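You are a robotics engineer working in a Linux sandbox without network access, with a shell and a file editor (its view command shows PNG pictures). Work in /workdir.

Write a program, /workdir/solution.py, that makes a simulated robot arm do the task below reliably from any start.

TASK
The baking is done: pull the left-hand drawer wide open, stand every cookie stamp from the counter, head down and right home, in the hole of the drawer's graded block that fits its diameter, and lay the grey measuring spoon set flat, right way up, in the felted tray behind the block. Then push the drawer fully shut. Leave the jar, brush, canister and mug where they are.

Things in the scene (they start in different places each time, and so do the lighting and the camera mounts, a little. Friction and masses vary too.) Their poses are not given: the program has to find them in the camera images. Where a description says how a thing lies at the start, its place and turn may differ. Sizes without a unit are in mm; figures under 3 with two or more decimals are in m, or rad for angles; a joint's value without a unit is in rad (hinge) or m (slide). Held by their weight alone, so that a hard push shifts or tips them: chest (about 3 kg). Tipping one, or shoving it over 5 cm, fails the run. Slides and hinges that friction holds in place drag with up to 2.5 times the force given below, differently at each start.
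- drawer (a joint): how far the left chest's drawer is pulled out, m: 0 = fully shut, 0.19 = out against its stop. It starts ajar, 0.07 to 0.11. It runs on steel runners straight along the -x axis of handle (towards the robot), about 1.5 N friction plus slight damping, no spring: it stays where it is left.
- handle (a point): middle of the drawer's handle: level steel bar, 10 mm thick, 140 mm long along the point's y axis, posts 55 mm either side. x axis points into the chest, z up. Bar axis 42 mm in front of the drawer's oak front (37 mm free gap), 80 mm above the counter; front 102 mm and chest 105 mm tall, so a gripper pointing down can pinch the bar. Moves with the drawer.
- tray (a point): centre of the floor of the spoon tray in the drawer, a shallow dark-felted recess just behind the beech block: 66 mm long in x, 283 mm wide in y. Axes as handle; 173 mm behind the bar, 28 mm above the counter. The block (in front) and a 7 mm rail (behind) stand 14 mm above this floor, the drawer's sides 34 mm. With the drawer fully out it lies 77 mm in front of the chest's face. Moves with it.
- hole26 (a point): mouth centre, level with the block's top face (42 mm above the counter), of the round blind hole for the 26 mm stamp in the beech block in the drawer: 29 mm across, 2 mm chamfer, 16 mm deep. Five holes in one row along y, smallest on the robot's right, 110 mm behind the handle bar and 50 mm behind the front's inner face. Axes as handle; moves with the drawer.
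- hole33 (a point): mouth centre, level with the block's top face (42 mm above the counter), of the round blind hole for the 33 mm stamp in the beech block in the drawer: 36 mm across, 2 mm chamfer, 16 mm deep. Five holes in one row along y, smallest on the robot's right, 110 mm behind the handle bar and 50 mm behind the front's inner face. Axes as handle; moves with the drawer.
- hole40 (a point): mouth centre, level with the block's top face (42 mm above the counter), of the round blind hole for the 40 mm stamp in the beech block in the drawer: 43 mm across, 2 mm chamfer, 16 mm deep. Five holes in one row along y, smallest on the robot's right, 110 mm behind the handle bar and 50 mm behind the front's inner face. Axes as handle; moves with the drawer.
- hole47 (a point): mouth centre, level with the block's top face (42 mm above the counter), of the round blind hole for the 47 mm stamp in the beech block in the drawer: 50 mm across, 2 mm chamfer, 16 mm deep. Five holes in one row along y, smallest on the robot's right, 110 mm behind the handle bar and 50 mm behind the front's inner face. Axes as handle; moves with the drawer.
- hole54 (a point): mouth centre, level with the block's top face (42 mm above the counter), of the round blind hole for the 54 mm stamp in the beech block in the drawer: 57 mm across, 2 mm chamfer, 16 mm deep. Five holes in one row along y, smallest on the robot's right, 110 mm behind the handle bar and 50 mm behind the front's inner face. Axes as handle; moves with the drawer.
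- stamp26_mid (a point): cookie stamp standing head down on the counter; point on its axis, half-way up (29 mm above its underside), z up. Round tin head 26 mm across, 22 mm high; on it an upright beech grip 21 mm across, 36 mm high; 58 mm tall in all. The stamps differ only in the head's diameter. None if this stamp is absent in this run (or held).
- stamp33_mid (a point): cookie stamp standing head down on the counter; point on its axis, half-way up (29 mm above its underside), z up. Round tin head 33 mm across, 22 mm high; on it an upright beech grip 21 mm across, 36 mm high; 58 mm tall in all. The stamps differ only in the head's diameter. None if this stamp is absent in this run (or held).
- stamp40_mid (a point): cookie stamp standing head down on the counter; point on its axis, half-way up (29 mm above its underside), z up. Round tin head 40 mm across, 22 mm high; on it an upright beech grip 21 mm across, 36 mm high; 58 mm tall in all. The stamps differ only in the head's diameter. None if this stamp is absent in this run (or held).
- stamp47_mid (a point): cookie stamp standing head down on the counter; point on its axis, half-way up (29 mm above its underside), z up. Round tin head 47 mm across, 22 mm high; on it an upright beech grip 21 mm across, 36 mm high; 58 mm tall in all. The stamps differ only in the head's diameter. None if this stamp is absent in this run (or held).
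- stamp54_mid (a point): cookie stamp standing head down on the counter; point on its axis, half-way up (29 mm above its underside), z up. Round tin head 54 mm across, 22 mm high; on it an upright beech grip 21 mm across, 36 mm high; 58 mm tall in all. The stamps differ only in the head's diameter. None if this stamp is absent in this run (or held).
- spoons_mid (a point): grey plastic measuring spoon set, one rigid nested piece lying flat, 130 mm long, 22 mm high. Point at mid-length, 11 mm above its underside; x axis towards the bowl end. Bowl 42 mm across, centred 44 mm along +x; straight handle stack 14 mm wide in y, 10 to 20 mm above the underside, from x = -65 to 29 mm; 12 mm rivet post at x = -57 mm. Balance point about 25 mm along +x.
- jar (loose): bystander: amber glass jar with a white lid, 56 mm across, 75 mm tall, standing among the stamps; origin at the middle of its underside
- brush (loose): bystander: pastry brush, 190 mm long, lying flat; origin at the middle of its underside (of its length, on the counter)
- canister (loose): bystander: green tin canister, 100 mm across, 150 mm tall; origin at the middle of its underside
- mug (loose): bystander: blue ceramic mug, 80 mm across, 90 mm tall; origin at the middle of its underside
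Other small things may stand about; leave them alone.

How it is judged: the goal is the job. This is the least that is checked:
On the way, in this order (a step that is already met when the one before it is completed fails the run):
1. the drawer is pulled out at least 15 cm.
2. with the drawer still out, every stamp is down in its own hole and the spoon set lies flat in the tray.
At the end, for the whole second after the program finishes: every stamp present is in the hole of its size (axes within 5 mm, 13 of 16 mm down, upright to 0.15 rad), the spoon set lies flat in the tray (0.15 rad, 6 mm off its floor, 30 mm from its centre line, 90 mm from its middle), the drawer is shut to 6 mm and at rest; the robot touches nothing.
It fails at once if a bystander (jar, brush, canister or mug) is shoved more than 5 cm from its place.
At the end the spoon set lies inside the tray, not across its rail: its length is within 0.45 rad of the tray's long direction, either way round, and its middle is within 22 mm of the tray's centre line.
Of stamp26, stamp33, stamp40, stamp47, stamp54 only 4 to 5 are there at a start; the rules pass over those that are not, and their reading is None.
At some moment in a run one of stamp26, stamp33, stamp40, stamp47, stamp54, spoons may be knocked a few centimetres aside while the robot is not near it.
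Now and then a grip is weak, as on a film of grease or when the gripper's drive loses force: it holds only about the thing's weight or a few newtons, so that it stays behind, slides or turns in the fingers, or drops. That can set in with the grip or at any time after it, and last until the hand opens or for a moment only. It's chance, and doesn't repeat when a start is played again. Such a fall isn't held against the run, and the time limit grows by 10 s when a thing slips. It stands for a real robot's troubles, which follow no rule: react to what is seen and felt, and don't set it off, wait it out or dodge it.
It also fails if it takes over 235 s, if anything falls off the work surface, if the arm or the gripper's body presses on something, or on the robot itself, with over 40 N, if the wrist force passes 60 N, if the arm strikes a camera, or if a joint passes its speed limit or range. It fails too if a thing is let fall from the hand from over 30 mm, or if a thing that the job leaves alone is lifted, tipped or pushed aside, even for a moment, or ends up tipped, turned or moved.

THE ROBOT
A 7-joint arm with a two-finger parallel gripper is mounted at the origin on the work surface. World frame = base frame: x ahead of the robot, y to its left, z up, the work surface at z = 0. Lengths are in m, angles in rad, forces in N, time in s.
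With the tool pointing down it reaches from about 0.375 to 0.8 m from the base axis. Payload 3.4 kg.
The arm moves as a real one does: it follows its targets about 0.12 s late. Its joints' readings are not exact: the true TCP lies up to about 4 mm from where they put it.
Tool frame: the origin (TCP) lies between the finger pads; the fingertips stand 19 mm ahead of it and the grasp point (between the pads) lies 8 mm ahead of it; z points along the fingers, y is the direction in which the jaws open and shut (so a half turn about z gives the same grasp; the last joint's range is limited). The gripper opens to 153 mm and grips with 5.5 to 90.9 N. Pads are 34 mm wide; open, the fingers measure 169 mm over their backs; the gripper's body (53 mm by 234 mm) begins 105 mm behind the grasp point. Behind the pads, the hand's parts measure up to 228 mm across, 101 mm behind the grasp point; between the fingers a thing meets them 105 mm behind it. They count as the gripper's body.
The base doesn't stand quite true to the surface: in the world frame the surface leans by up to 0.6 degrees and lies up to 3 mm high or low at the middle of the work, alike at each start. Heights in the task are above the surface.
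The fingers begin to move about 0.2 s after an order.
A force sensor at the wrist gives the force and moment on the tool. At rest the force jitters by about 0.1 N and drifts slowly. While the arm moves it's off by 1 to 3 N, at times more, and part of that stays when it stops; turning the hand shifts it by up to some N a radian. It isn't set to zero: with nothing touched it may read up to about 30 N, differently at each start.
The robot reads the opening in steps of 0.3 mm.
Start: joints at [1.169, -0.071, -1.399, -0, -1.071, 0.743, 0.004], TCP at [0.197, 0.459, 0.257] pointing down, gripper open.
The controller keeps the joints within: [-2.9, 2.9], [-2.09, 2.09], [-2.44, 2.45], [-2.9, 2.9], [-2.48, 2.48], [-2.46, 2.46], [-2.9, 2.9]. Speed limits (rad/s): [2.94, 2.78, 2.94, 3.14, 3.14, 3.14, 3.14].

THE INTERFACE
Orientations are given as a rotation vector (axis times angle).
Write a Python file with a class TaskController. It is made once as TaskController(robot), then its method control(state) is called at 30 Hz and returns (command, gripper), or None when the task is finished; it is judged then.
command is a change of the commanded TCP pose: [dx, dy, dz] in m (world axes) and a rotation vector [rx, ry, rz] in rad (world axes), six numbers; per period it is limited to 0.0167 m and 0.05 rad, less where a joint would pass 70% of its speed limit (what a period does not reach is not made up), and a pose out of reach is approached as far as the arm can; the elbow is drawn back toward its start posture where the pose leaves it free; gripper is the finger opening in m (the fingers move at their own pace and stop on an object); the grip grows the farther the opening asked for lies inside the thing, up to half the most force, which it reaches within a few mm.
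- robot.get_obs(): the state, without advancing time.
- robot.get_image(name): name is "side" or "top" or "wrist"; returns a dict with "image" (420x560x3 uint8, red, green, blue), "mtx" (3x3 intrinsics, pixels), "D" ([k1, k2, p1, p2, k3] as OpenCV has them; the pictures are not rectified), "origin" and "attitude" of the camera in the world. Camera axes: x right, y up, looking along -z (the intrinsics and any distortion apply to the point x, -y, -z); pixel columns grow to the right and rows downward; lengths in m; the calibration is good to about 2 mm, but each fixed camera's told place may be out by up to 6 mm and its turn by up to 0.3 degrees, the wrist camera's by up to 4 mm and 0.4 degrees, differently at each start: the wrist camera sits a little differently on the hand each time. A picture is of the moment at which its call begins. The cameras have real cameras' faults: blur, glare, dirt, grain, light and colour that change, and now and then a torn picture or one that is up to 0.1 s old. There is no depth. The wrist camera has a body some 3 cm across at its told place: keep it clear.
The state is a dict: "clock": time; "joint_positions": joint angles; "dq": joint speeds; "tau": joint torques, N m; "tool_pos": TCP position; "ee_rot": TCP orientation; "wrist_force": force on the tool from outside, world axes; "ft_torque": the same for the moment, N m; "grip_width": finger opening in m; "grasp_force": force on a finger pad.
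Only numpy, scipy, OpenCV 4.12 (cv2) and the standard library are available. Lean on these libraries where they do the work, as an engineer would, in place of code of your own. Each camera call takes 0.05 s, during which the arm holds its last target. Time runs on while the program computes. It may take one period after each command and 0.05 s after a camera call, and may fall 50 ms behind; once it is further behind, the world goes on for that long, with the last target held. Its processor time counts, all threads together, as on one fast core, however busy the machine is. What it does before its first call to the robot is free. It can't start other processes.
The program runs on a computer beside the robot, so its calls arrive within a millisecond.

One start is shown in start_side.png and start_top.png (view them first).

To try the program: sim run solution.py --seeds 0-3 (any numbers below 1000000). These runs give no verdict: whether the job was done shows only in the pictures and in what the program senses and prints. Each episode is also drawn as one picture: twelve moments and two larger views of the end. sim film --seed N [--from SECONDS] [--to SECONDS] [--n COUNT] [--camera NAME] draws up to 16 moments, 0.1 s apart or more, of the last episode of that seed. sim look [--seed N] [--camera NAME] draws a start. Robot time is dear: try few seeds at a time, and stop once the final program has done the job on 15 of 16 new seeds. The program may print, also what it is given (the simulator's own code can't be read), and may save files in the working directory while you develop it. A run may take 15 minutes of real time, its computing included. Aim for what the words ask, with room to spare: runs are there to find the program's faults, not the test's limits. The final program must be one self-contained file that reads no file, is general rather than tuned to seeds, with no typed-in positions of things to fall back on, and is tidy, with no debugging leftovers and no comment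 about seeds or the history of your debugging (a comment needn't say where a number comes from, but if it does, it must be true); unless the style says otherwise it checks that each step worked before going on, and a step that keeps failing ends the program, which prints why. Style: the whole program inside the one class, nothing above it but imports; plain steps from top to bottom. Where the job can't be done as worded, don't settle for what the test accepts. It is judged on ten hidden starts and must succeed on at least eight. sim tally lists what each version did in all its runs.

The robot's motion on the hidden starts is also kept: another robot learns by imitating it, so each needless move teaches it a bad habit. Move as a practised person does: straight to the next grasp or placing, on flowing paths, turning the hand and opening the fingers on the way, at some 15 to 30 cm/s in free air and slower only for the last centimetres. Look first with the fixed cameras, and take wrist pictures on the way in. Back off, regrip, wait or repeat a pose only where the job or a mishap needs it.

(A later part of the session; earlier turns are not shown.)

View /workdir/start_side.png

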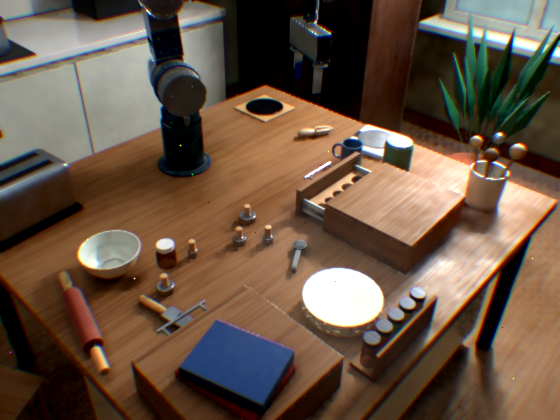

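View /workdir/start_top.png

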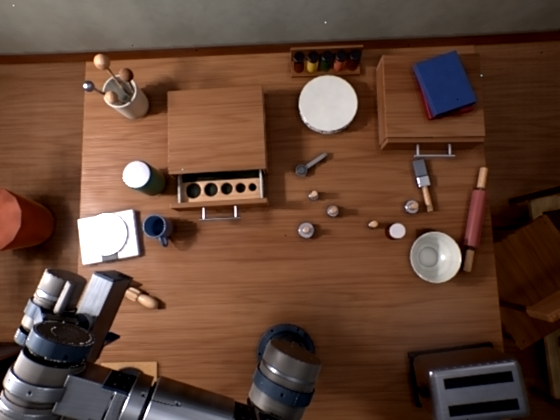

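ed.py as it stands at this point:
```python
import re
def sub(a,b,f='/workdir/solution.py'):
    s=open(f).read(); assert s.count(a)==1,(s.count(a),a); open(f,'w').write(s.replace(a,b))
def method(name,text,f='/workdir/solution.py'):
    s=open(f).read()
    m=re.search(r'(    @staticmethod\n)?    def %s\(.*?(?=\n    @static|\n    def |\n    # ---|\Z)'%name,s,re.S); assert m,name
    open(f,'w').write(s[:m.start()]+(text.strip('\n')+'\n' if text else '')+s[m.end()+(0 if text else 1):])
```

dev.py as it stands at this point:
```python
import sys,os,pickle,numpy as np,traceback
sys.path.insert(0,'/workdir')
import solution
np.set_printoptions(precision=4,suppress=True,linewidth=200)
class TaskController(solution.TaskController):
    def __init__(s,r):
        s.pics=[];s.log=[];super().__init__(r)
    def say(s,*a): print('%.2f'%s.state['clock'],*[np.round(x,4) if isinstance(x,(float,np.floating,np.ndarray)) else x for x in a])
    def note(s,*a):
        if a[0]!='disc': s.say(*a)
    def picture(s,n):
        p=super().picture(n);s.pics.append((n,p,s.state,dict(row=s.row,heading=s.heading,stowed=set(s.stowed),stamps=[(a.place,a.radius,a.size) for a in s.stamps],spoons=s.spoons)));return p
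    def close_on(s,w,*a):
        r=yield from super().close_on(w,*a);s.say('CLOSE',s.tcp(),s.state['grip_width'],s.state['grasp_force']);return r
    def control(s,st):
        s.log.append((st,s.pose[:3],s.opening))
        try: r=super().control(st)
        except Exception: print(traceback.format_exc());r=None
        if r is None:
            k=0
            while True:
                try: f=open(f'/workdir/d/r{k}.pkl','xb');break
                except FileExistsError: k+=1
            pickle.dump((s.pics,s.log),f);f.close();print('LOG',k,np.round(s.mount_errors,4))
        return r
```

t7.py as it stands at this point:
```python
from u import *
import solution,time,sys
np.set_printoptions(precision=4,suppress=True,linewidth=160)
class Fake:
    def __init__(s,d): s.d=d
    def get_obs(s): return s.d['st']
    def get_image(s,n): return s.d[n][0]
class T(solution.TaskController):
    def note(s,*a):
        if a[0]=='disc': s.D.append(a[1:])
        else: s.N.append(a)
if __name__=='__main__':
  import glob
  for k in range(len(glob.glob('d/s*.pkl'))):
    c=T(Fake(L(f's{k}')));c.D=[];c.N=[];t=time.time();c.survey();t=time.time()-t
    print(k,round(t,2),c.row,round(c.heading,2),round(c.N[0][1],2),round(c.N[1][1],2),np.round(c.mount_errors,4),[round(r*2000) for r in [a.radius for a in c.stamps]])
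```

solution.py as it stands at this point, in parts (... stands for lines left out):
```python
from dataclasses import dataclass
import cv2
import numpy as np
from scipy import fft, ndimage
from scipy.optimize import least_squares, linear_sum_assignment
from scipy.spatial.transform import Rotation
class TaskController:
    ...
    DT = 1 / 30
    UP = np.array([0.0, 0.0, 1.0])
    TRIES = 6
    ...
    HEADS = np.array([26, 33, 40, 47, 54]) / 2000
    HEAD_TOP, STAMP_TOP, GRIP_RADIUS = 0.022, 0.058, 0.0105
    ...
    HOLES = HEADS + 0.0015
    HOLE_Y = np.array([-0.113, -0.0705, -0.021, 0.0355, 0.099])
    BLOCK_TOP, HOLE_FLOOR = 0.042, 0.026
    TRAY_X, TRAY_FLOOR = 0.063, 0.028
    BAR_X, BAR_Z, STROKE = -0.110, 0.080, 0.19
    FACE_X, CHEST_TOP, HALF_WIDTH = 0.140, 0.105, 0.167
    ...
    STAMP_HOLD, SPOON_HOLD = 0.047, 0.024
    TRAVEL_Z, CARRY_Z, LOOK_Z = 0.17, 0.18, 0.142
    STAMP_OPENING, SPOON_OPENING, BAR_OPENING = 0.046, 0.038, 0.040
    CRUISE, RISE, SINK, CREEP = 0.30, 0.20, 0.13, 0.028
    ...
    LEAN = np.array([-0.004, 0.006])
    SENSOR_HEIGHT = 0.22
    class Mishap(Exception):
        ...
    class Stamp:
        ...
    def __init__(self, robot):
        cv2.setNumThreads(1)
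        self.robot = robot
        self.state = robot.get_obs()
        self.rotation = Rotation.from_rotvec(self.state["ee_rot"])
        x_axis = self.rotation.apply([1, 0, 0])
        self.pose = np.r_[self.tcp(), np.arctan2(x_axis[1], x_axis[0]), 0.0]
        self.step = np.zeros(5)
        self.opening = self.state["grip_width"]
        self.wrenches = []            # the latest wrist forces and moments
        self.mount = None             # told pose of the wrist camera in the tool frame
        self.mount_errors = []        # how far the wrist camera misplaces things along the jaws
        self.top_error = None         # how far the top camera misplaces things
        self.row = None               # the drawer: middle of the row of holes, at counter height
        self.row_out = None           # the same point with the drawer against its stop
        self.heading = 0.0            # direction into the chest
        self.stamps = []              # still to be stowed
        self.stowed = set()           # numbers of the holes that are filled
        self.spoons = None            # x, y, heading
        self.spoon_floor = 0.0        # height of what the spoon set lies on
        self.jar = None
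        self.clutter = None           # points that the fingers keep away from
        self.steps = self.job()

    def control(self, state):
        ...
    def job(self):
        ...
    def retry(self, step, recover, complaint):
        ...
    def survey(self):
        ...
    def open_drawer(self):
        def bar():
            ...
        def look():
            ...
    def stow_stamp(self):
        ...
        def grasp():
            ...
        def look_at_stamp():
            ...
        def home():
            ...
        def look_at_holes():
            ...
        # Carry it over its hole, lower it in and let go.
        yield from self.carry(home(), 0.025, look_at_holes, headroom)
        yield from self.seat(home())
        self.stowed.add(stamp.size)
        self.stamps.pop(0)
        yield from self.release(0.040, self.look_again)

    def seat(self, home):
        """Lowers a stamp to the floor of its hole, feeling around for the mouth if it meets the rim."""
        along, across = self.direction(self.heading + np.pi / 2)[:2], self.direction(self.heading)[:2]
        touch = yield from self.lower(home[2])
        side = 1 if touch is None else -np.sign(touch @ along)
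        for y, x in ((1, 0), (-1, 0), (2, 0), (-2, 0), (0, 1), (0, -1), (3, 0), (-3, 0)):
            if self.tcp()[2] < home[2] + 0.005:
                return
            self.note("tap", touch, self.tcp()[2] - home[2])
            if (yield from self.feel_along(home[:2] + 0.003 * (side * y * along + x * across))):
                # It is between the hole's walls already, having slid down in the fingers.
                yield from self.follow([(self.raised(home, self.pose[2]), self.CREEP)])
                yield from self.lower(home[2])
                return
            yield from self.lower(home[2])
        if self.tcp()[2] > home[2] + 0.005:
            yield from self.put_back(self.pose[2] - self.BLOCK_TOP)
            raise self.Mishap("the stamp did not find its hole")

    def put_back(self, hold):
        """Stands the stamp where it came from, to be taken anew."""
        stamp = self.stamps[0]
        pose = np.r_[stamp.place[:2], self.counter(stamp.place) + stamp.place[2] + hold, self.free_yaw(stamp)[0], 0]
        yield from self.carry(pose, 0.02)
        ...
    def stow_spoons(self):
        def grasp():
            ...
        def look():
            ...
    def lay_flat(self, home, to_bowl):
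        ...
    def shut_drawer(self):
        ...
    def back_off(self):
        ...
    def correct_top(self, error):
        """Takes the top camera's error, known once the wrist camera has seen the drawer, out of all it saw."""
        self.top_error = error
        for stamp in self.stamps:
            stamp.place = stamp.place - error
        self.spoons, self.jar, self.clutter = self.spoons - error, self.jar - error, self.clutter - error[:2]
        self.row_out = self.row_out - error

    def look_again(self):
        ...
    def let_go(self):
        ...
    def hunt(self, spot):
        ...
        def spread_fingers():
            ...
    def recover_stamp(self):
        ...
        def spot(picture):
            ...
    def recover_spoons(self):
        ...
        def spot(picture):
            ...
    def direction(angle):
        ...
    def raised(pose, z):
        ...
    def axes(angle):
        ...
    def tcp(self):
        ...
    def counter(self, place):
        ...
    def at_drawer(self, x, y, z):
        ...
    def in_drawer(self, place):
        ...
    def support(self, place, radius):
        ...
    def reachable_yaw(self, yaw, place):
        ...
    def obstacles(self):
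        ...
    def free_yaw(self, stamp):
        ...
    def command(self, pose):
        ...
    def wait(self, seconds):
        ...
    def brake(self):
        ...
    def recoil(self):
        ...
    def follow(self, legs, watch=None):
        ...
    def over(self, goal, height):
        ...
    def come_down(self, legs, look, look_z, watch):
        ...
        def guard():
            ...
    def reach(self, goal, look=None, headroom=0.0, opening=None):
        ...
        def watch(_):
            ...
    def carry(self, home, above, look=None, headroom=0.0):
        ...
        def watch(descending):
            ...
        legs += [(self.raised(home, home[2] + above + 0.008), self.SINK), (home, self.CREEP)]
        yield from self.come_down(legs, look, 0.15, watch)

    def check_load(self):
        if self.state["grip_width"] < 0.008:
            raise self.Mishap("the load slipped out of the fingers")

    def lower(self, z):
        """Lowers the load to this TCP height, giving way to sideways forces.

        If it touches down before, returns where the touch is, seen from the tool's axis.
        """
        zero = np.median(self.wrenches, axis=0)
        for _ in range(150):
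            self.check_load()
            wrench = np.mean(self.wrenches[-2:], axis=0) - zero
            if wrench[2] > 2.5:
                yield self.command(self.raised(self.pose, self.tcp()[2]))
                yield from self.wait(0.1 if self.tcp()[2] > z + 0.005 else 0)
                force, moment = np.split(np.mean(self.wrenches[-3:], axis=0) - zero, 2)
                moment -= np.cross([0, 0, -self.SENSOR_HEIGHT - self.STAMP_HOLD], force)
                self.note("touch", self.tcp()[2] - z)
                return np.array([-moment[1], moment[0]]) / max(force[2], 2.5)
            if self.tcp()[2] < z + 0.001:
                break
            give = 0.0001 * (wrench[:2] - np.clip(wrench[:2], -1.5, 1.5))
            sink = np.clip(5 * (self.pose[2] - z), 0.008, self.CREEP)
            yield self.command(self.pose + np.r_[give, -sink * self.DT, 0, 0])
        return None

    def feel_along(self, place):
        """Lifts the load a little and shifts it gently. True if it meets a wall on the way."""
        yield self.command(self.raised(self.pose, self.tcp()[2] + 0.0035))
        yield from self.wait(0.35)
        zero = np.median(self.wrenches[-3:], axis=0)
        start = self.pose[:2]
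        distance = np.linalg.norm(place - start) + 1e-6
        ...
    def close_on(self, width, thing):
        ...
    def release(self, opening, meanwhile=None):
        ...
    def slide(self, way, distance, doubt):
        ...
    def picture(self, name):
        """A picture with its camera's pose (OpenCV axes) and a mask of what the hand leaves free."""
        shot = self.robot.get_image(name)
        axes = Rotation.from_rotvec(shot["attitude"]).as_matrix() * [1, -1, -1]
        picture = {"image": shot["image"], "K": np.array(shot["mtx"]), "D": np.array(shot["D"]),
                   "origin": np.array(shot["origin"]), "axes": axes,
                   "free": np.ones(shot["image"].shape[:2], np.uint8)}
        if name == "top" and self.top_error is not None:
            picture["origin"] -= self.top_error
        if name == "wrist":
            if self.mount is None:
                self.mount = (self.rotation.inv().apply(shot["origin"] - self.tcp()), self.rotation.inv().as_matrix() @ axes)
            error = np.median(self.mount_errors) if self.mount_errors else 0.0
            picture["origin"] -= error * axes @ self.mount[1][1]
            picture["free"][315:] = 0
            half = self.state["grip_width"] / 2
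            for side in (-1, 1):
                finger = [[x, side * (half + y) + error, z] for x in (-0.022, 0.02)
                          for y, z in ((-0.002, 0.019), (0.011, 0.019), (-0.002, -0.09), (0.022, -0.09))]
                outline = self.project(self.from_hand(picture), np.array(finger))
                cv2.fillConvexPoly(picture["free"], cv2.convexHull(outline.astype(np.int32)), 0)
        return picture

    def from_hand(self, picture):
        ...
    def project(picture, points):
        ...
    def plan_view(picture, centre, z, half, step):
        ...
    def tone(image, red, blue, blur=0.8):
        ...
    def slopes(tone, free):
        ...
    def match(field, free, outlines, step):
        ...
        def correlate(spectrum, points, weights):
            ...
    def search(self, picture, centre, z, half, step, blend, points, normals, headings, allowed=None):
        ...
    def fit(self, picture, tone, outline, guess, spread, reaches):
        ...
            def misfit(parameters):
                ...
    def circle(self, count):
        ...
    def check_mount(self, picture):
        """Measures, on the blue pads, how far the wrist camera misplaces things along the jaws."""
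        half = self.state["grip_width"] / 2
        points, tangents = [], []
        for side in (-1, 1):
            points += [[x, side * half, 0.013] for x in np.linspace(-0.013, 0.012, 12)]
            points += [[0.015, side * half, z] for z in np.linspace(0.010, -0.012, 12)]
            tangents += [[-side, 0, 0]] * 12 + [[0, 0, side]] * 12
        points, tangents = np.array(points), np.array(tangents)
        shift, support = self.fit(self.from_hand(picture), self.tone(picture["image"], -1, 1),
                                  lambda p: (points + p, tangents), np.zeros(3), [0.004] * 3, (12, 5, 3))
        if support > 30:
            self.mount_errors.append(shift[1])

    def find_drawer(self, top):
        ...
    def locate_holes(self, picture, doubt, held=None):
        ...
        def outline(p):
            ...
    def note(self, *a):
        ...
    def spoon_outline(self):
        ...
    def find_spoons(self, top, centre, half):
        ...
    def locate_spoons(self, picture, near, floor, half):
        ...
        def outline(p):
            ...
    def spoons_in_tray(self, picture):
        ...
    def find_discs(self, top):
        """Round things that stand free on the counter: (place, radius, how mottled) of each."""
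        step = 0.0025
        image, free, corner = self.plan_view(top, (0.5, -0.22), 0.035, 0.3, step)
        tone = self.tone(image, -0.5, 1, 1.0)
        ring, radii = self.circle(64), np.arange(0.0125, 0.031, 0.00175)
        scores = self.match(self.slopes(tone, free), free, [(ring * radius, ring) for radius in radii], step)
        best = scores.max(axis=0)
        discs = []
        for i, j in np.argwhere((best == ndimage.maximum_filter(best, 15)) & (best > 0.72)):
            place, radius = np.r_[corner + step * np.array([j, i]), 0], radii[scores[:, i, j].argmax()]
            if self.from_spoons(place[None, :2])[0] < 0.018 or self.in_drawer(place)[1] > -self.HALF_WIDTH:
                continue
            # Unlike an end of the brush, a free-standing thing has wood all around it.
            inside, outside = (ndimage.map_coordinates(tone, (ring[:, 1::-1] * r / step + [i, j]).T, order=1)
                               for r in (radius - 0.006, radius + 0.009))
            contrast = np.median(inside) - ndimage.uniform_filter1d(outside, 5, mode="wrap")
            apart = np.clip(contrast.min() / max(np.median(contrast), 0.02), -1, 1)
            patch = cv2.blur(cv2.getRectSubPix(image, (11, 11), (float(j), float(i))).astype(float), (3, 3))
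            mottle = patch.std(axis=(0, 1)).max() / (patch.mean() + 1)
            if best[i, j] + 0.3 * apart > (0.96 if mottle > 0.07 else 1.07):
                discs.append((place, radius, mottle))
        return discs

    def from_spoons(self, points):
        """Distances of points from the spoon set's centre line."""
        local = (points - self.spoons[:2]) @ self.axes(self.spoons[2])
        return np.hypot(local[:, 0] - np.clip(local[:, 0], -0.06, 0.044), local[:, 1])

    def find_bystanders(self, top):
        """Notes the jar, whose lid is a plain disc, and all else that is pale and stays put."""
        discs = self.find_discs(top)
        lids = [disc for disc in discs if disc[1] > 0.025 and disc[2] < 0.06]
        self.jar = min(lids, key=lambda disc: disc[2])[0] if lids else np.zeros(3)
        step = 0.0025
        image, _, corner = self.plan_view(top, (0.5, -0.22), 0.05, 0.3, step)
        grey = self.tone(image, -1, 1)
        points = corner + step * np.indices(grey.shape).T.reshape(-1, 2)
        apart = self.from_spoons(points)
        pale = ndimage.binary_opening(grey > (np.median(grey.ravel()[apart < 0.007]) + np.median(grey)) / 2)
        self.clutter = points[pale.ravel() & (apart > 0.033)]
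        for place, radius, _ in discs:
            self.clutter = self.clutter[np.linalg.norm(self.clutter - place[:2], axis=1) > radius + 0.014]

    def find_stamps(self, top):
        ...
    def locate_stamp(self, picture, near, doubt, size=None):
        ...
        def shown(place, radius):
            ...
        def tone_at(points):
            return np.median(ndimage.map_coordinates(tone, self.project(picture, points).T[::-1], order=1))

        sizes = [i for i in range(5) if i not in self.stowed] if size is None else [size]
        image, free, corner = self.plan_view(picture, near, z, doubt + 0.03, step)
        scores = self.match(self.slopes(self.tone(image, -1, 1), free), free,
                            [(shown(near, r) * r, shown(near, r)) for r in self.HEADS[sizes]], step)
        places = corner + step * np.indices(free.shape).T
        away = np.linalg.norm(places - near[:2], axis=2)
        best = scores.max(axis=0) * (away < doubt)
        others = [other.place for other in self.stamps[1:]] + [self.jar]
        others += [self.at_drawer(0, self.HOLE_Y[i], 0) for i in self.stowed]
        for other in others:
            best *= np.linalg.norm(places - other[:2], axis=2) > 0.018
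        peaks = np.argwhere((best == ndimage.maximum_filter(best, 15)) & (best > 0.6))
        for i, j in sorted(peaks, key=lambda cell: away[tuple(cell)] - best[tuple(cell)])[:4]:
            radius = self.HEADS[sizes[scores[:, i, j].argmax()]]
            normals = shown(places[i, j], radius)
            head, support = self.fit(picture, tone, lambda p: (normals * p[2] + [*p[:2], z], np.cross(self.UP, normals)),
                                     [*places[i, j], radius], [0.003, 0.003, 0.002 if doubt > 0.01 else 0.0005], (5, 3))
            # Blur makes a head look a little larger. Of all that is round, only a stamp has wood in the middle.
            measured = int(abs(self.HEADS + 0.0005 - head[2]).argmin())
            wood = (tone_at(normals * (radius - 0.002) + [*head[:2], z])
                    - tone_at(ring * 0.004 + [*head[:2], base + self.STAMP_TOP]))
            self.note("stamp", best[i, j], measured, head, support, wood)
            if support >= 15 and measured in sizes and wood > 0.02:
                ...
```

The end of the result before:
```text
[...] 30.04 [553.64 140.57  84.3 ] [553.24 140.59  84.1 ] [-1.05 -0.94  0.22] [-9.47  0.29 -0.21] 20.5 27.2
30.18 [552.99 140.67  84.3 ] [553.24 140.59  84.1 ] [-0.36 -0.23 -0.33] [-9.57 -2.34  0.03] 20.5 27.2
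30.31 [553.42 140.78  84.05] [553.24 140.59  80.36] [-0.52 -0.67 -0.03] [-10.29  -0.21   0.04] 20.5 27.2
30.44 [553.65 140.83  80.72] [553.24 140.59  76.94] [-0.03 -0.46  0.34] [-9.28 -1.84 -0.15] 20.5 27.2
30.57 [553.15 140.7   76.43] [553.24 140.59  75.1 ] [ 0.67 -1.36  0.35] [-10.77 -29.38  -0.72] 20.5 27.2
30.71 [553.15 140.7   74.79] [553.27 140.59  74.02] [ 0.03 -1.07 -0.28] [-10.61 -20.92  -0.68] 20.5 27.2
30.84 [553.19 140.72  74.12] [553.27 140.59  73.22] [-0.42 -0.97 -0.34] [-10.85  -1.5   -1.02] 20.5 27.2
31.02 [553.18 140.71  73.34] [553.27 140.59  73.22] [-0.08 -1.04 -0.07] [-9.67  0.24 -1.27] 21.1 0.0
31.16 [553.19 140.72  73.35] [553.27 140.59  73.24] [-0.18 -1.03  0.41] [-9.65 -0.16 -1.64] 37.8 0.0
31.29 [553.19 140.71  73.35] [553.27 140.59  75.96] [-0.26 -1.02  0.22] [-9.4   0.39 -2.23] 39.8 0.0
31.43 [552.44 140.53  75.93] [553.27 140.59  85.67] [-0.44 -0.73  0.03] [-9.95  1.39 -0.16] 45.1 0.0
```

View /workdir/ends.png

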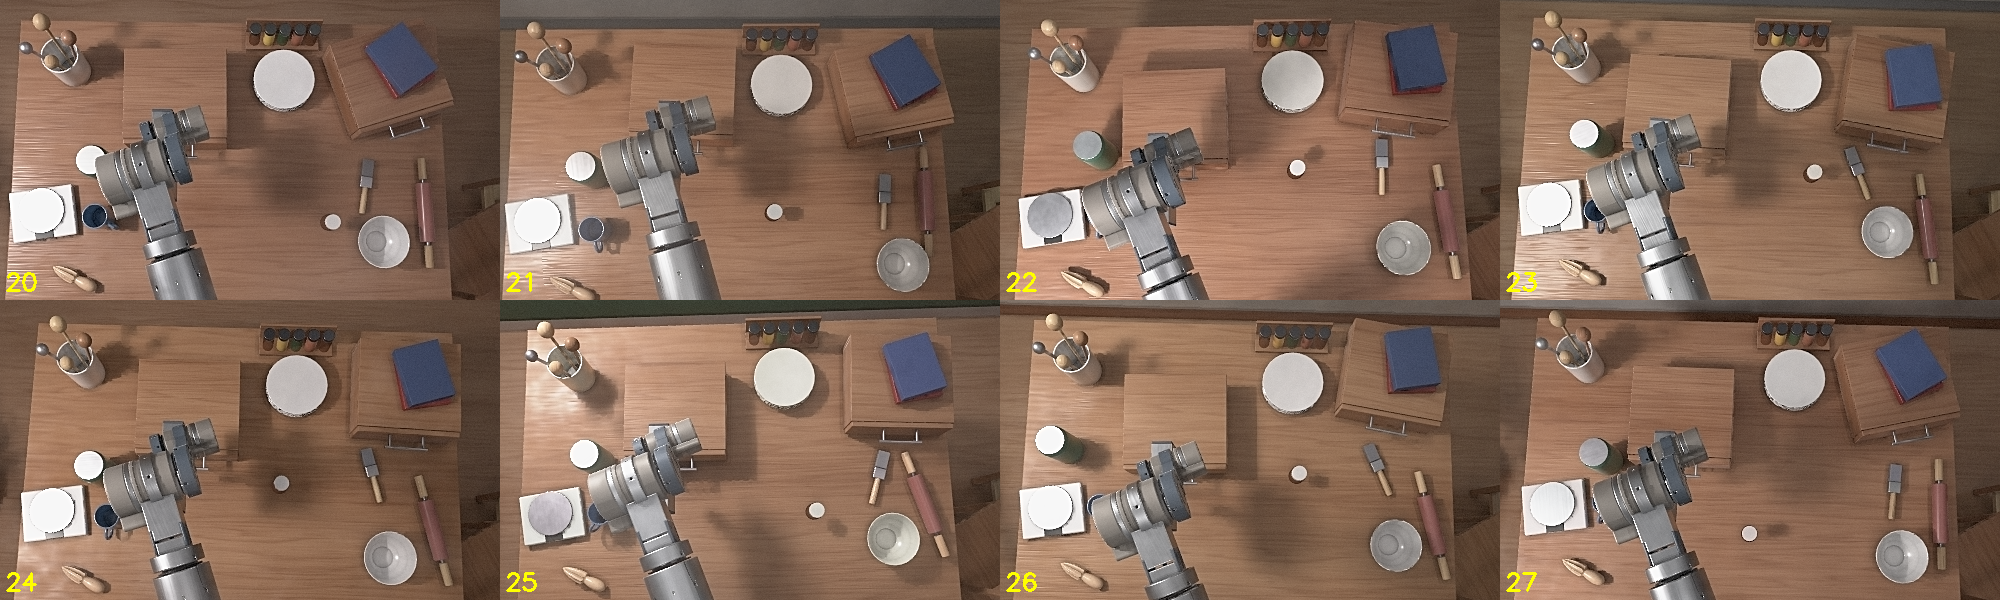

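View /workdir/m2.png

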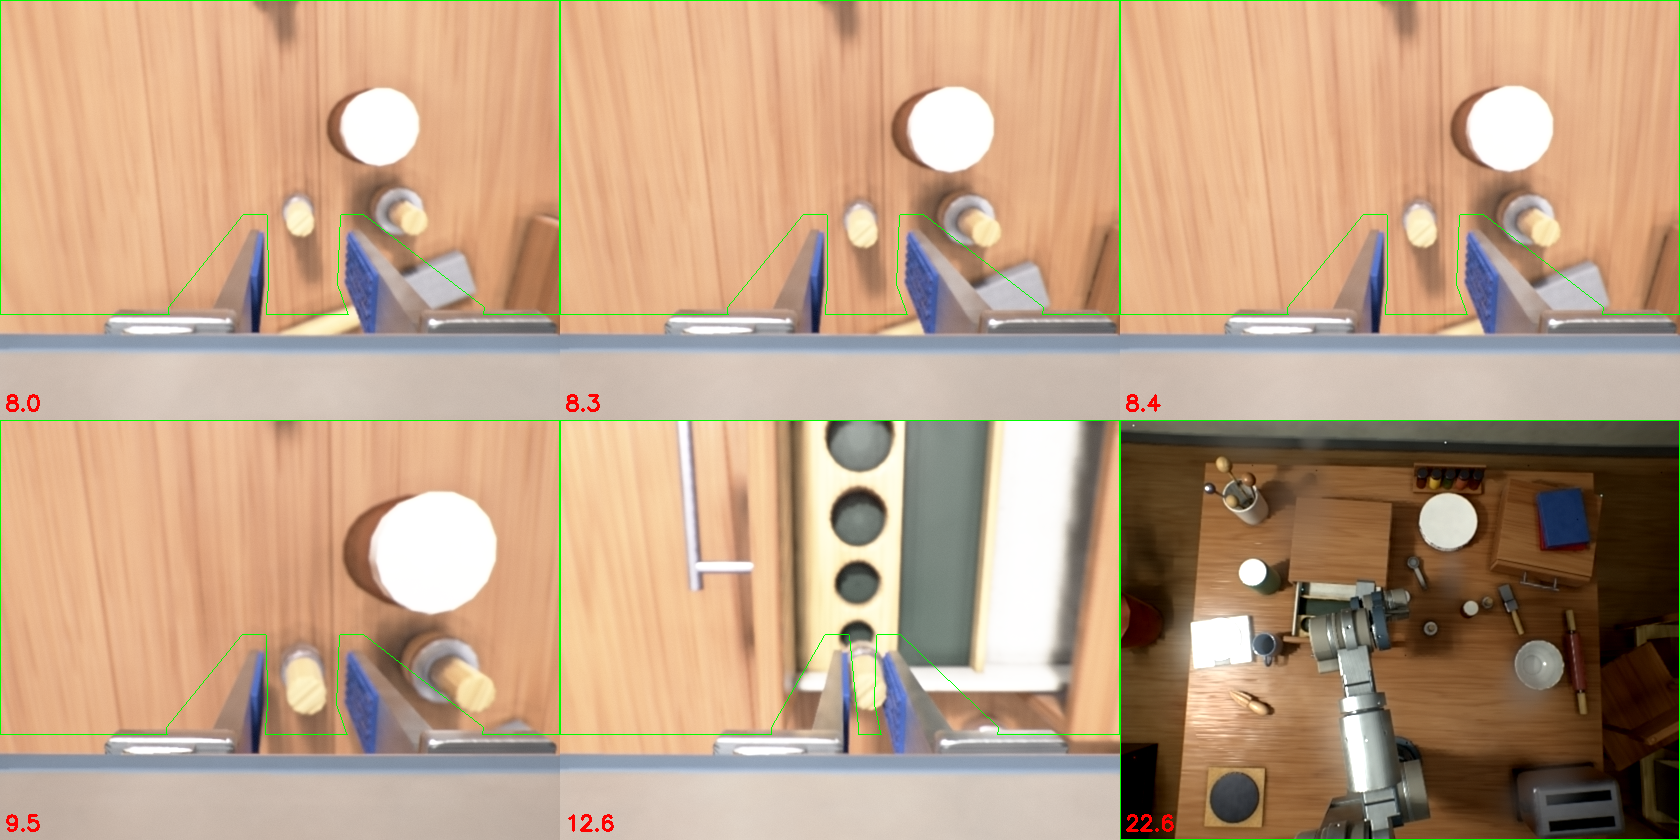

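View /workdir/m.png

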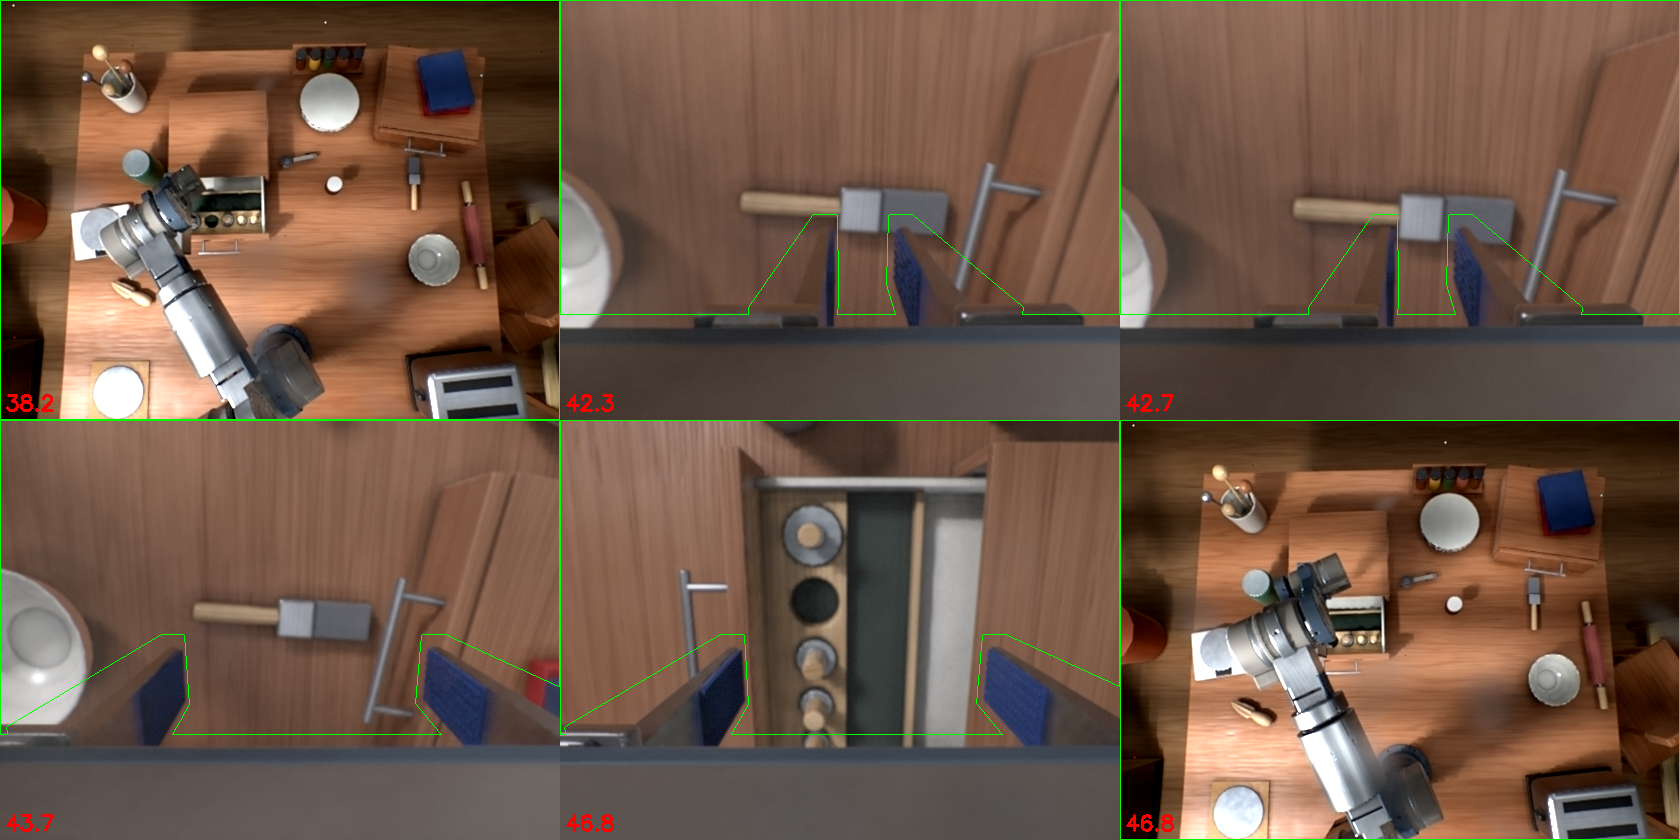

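```bash
cd /workdir; python3 - <<'E'
from ed import *
sub('''        shot = self.robot.get_image(name)
''','''        shot = self.robot.get_image(name)
        self.state = self.robot.get_obs()
''')
sub('''            self.mount_errors.append(shift[1])
''','''            self.mount_errors.append(shift[1] - 0.0004)    # one pad's studs shift the outline a little
''')
sub('wood > 0.02:','wood > (0.03 if measured else -0.04):')
sub('''only a stamp has wood in the middle.
''','''only a stamp has wood in the middle,
            # though the smallest has too thin a rim to show the difference.
''')
method('lower','''
    def lower(self, z):
        """Lowers the load to this TCP height, giving way to sideways forces.

        If it comes to rest well above, returns where it rests, seen from the tool's axis.
        """
        zero, resting = np.median(self.wrenches, axis=0), 0
        for _ in range(150):
            self.check_load()
            wrench = np.mean(self.wrenches[-2:], axis=0) - zero
            short = self.tcp()[2] - z
            resting = resting + 1 if wrench[2] > 2.5 else 0
            if short < 0.001 or (resting and short < self.HOME):
                break
            if resting > 12:
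                force, moment = np.split(np.mean(self.wrenches[-4:], axis=0) - zero, 2)
                moment -= np.cross([0, 0, -self.SENSOR_HEIGHT - self.STAMP_HOLD], force)
                self.note("touch", short, force, np.array([-moment[1], moment[0]]) / force[2], (self.tcp()-self.pose[:3])*1e3)
                return np.array([-moment[1], moment[0]]) / force[2]
            give = 0.0001 * (wrench[:2] - np.clip(wrench[:2], -1.2, 1.2))
            sink = np.clip(5 * (self.pose[2] - z), 0.008, self.CREEP) * np.clip(1 - wrench[2] / 5, -0.3, 1)
            yield self.command(self.pose + np.r_[give, -sink * self.DT, 0, 0])
        self.note("down", short, wrench[:3])
        return None
''')
method('seat','''
    def seat(self, home):
        """Lowers a stamp to the floor of its hole, feeling around for the mouth if it meets the rim."""
        spots = list(home[:2] + np.r_[0.0026 * self.circle(6), 0.005 * self.circle(12)][:, :2])
        for _ in range(7):
            touch = yield from self.lower(home[2])
            if touch is None:
                return
            wanted = self.pose[:2] - 0.0026 * touch / np.linalg.norm(touch)
            spot = spots.pop(np.linalg.norm(spots - wanted, axis=1).argmin())
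            if (yield from self.feel_along(spot)):
                # It is between the hole's walls already, having slid down in the fingers.
                self.note("walls")
                yield from self.follow([(self.raised(home, self.pose[2]), self.CREEP)])
                yield from self.lower(self.pose[2] - 0.004)
                return
        yield from self.put_back(self.pose[2] - 0.004 - self.BLOCK_TOP)
        raise self.Mishap("the stamp did not find its hole")
''')
sub('''        yield from self.lower(home[2])
        if self.tcp()[2] > home[2] + 0.006:
''','''        yield from self.lower(home[2])
        if self.tcp()[2] > home[2] + 0.008:
''')
sub('''    TRIES = 6
''','''    TRIES = 6
    HOME = 0.003    # a load that comes to rest this near to its expected height is home
''')
sub('''            if self.from_spoons(place[None, :2])[0] < 0.018 or self.in_drawer(place)[1] > -self.HALF_WIDTH:
                continue
''','''            if (self.distance_to(self.spoons, -0.06, 0.044, place[:2]) < 0.018
                    or self.distance_to(self.brush, -0.085, 0.085, place[:2]) < 0.018
                    or self.in_drawer(place)[1] > -self.HALF_WIDTH):
                continue
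''')
sub('''            # Unlike an end of the brush, a free-standing thing has wood all around it.
''','''            # A free-standing thing has wood all around it.
''')
method('from_spoons','''
    def distance_to(self, thing, first, last, points):
        """Distances of points from a stretch of the centre line of a long thing (x, y, heading)."""
        along, across = ((points - thing[:2]) @ self.axes(thing[2])).T
        return np.hypot(along - np.clip(along, first, last), across)

    def find_brush(self, top):
        """The brush's x, y and heading: a broad grey head on a thin pale handle."""
        points, normals = [], []
        for side in (-1, 1):
            points += [[x, side * (0.019 if x > 0 else 0.009), 0] for x in np.linspace(-0.093, 0.093, 32)]
            normals += [[0, side, 0]] * 32
        points += [[0.095, y, 0] for y in np.linspace(-0.016, 0.016, 6)]
        normals += [[1, 0, 0]] * 6
        score, pose = self.search(top, (0.52, -0.44), 0.015, 0.24, 0.003, (-0.5, 1),
                                  np.array(points), np.array(normals), np.arange(0, 2 * np.pi, 0.08))
        self.note("brush", score, pose)
        return pose if score > 0.65 else np.zeros(3)
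''')
sub('apart = self.from_spoons(points)','apart = self.distance_to(self.spoons, -0.06, 0.044, points)')
sub('''        discs = self.find_discs(top)
''','''        self.brush = self.find_brush(top)
        discs = self.find_discs(top)
''')
sub('''        self.jar = None
''','''        self.jar = self.brush = None
''')
sub('''        self.spoons, self.jar, self.clutter = self.spoons - error, self.jar - error, self.clutter - error[:2]
        self.row_out = self.row_out - error
''','''        for place in (self.spoons, self.jar, self.brush, self.row_out):
            place -= error
        self.clutter -= error[:2]
''')
sub('stamp.place = stamp.place - error','stamp.place -= error')
E
sed -i 's/round(c.N\[1\]\[1\],2)/round(c.N[1][1],2),c.N[2][1:]/' t7.py; python3 t7.py;  sim run dev.py --seeds 21-24 > o.txt; grep -v " drawer 0\|CLOSE\| holes\| yaw\| stamp 0\|drawn\|spoon[sf]" o.txt
```

```text
0 0.42 [0.535 0.164 0.   ] -0.06 0.96 0.91 (np.float32(0.8852514), array([ 0.523, -0.479,  6.24 ])) [0.0003] [28, 42, 56, 32, 50]
1 0.43 [0.607 0.179 0.   ] -0.06 0.98 0.93 (np.float32(0.8872491), array([ 0.499, -0.41 ,  6.24 ])) [0.0011] [36, 56, 50, 42]
2 0.42 [0.619 0.212 0.   ] 0.02 0.98 0.93 (np.float32(0.93368393), array([ 0.562, -0.479,  6.16 ])) [0.0012] [46, 25, 56, 42]
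3 0.43 [0.595 0.251 0.   ] -0.04 0.98 0.86 (np.float32(0.84599334), array([ 0.511, -0.503,  6.16 ])) [] [36, 50, 56, 25]
4 0.53 [0.619 0.137 0.   ] 0.06 0.97 0.92 (np.float32(0.9096468), array([ 0.544, -0.446,  0.   ])) [0.0029] [56, 32, 36, 46, 25]
5 0.49 [0.613 0.194 0.   ] -0.02 0.87 0.93 (np.float32(0.9054364), array([ 0.523, -0.494,  6.   ])) [-0.0005] [56, 32, 25, 46]
6 0.46 [0.532 0.209 0.   ] -0.0 0.97 0.89 (np.float32(0.8753123), array([ 0.514, -0.488,  5.92 ])) [0.0003] [56, 46, 36, 25, 42]
7 0.4 [0.61  0.152 0.   ] 0.04 0.99 0.92 (np.float32(0.9041646), array([ 0.514, -0.431,  0.08 ])) [0.0024] [50, 36, 56, 42]
8 0.36 [0.574 0.26  0.   ] -0.02 0.98 0.94 (np.float32(0.9170925), array([ 0.547, -0.476,  0.08 ])) [0.002] [50, 56, 28, 28, 42]
9 0.39 [0.643 0.137 0.   ] 0.04 0.95 0.88 (np.float32(0.8880059), array([ 0.565, -0.449,  0.32 ])) [-0.0013] [28, 42, 32, 56]
10 0.42 [0.583 0.131 0.   ] -0.04 0.99 0.94 (np.float32(0.8886082), array([ 0.523, -0.416,  0.32 ])) [0.0038] [56, 25, 32, 42]
11 0.41 [0.568 0.2   0.   ] -0.04 1.0 0.92 (np.float32(0.9222226), array([ 0.574, -0.371,  0.64 ])) [-0.001] [25, 46, 28, 56]
12 0.42 [0.58  0.197 0.   ] -0.04 0.96 0.9 (np.float32(0.90273017), array([ 0.547, -0.44 ,  0.4  ])) [0.0009] [36, 50, 56, 25, 42]
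13 0.55 [0.589 0.233 0.   ] -0.06 0.95 0.94 (np.float32(0.9163413), array([ 0.568, -0.449,  0.16 ])) [0.0042] [46, 36, 25, 42]
14 0.53 [0.544 0.176 0.   ] -0.02 0.98 0.91 (np.float32(0.8776314), array([ 0.529, -0.473,  0.48 ])) [-0.0018] [56, 25, 32, 42]
15 0.54 [0.613 0.194 0.   ] 0.04 0.94 0.93 (np.float32(0.90888786), array([ 0.514, -0.434,  0.24 ])) [-0.0003] [42, 46, 56, 25]
16 0.54 [0.589 0.191 0.   ] -0.02 0.98 0.88 (np.float32(0.891995), array([ 0.583, -0.44 ,  0.16 ])) [0.0009] [25, 56, 50, 42]
17 0.41 [0.523 0.191 0.   ] -0.0 0.98 0.94 (np.float32(0.93981457), array([ 0.517, -0.464,  0.   ])) [0.0019] [56, 42, 25, 50]
18 0.34 [0.535 0.23  0.   ] -0.04 0.96 0.94 (np.float32(0.88832724), array([ 0.541, -0.464,  0.08 ])) [0.] [25, 39, 56, 25]
19 0.34 [0.64  0.191 0.   ] -0.04 0.98 0.93 (np.float32(0.90413535), array([ 0.52 , -0.461,  0.16 ])) [0.0032] [25, 50, 32, 39]
20 0.34 [0.61  0.179 0.   ] 0.02 0.98 0.93 (np.float32(0.8973482), array([ 0.511, -0.464,  6.08 ])) [0.001] [50, 56, 32, 42]
21 0.36 [0.646 0.167 0.   ] -0.04 0.99 0.95 (np.float32(0.9231878), array([ 0.478, -0.515,  6.16 ])) [0.0007] [39, 46, 53, 32]
22 0.66 [0.574 0.203 0.   ] 0.02 0.98 0.95 (np.float32(0.9333569), array([ 0.58 , -0.479,  6.24 ])) [0.0006] [42, 56, 25, 32]
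23 0.59 [0.58  0.206 0.   ] -0.04 0.99 0.93 (np.float32(0.9136001), array([ 0.559, -0.425,  0.32 ])) [0.0007] [42, 25, 50, 56]
seed 21: ran (59.12 s, 0.12 s of it while the program computed)
  peaks (forces smoothed over 0.04 s; joint_speed as a share of its limit): {'wrist_N': 9.06, 'joint_speed': 0.3}
  printed:
    0.05 brush 0.9232 [ 0.478 -0.515  6.16 ]
    13.13 down 0.0008 [-0.0981  0.0803  0.6248]
    22.70 down 0.0008 [0.2873 0.0282 0.2771]
    32.60 down 0.0009 [0.2874 0.2736 0.0395]
    42.30 down 0.0009 [-0.2693 -0.4644  0.4814]
    51.83 down 0.0009 [ 0.3702 -0.1422  0.8777]
    52.18 tray 0.9135 [0.063 0.   ]
    56.75 pushed 0.1918
    Done: 4 stamps and the spoon set are in the shut drawer.
    LOG 30 [0.0007 0.0014 0.0013 0.0012 0.0011]
seed 22: ran (55.9 s, 0.2 s of it while the program computed)
  peaks (forces smoothed over 0.04 s; joint_speed as a share of its limit): {'wrist_N': 14.44, 'joint_speed': 0.31}
  printed:
    0.05 brush 0.9334 [ 0.58  -0.479  6.24 ]
    13.27 down 0.001 [-0.0659  0.0261  0.334 ]
    20.08 touch 0.0051 [-1.9504 -1.3388 10.314 ] [0.0199 0.0081] [ 1.4728  0.2639 -0.1844]
    20.75 walls
    21.95 down 0.0009 [0.0345 0.4043 3.117 ]
    31.35 down 0.001 [0.2061 0.5694 0.118 ]
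    40.35 down 0.0026 [-1.533  -0.1703  5.8635]
    48.55 down 0.001 [-0.2648 -0.0294  0.5573]
    48.90 tray 0.9145 [ 0.0629 -0.002 ]
    53.53 pushed 0.1924
    Done: 4 stamps and the spoon set are in the shut drawer.
    LOG 28 [0.0006 0.001  0.0011 0.0009 0.0011]
seed 23: ran (55.23 s, 0.17 s of it while the program computed)
  peaks (forces smoothed over 0.04 s; joint_speed as a share of its limit): {'wrist_N': 8.81, 'joint_speed': 0.29}
  printed:
    0.05 brush 0.9136 [ 0.559 -0.425  0.32 ]
    14.02 down 0.001 [-0.2843  0.5959  0.3608]
    23.18 down 0.0009 [0.1873 0.1248 0.6233]
    31.35 down 0.0008 [0.0164 0.1993 0.2226]
    39.68 down 0.0009 [0.71   0.2297 0.7205]
    47.98 down 0.0009 [0.3231 0.3179 0.5424]
    48.33 tray 0.9588 [ 0.0631 -0.002 ]
    52.87 pushed 0.1909
    Done: 4 stamps and the spoon set are in the shut drawer.
    LOG 29 [0.0007 0.0012 0.0011 0.0012 0.0013]
seed 24: ran (54.48 s, 0.21 s of it while the program computed)
  peaks (forces smoothed over 0.04 s; joint_speed as a share of its limit): {'wrist_N': 9.63, 'joint_speed': 0.3}
  printed:
    0.05 brush 0.9049 [ 0.571 -0.434  0.24 ]
    13.66 down 0.0008 [ 0.2516 -0.7628  0.1325]
    22.79 down 0.0009 [0.0963 0.4247 0.7605]
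    31.19 down 0.001 [ 0.1197 -0.1542  0.8085]
    38.59 down 0.0023 [-1.4162  0.2575  5.3653]
    47.19 down 0.0009 [ 0.2187 -0.4683 -0.0645]
    47.54 tray 0.9618 [0.063 0.002]
    52.11 pushed 0.1914
    Done: 4 stamps and the spoon set are in the shut drawer.
    LOG 27 [0.0042 0.0045 0.0045 0.0045 0.0045]
4 run
```

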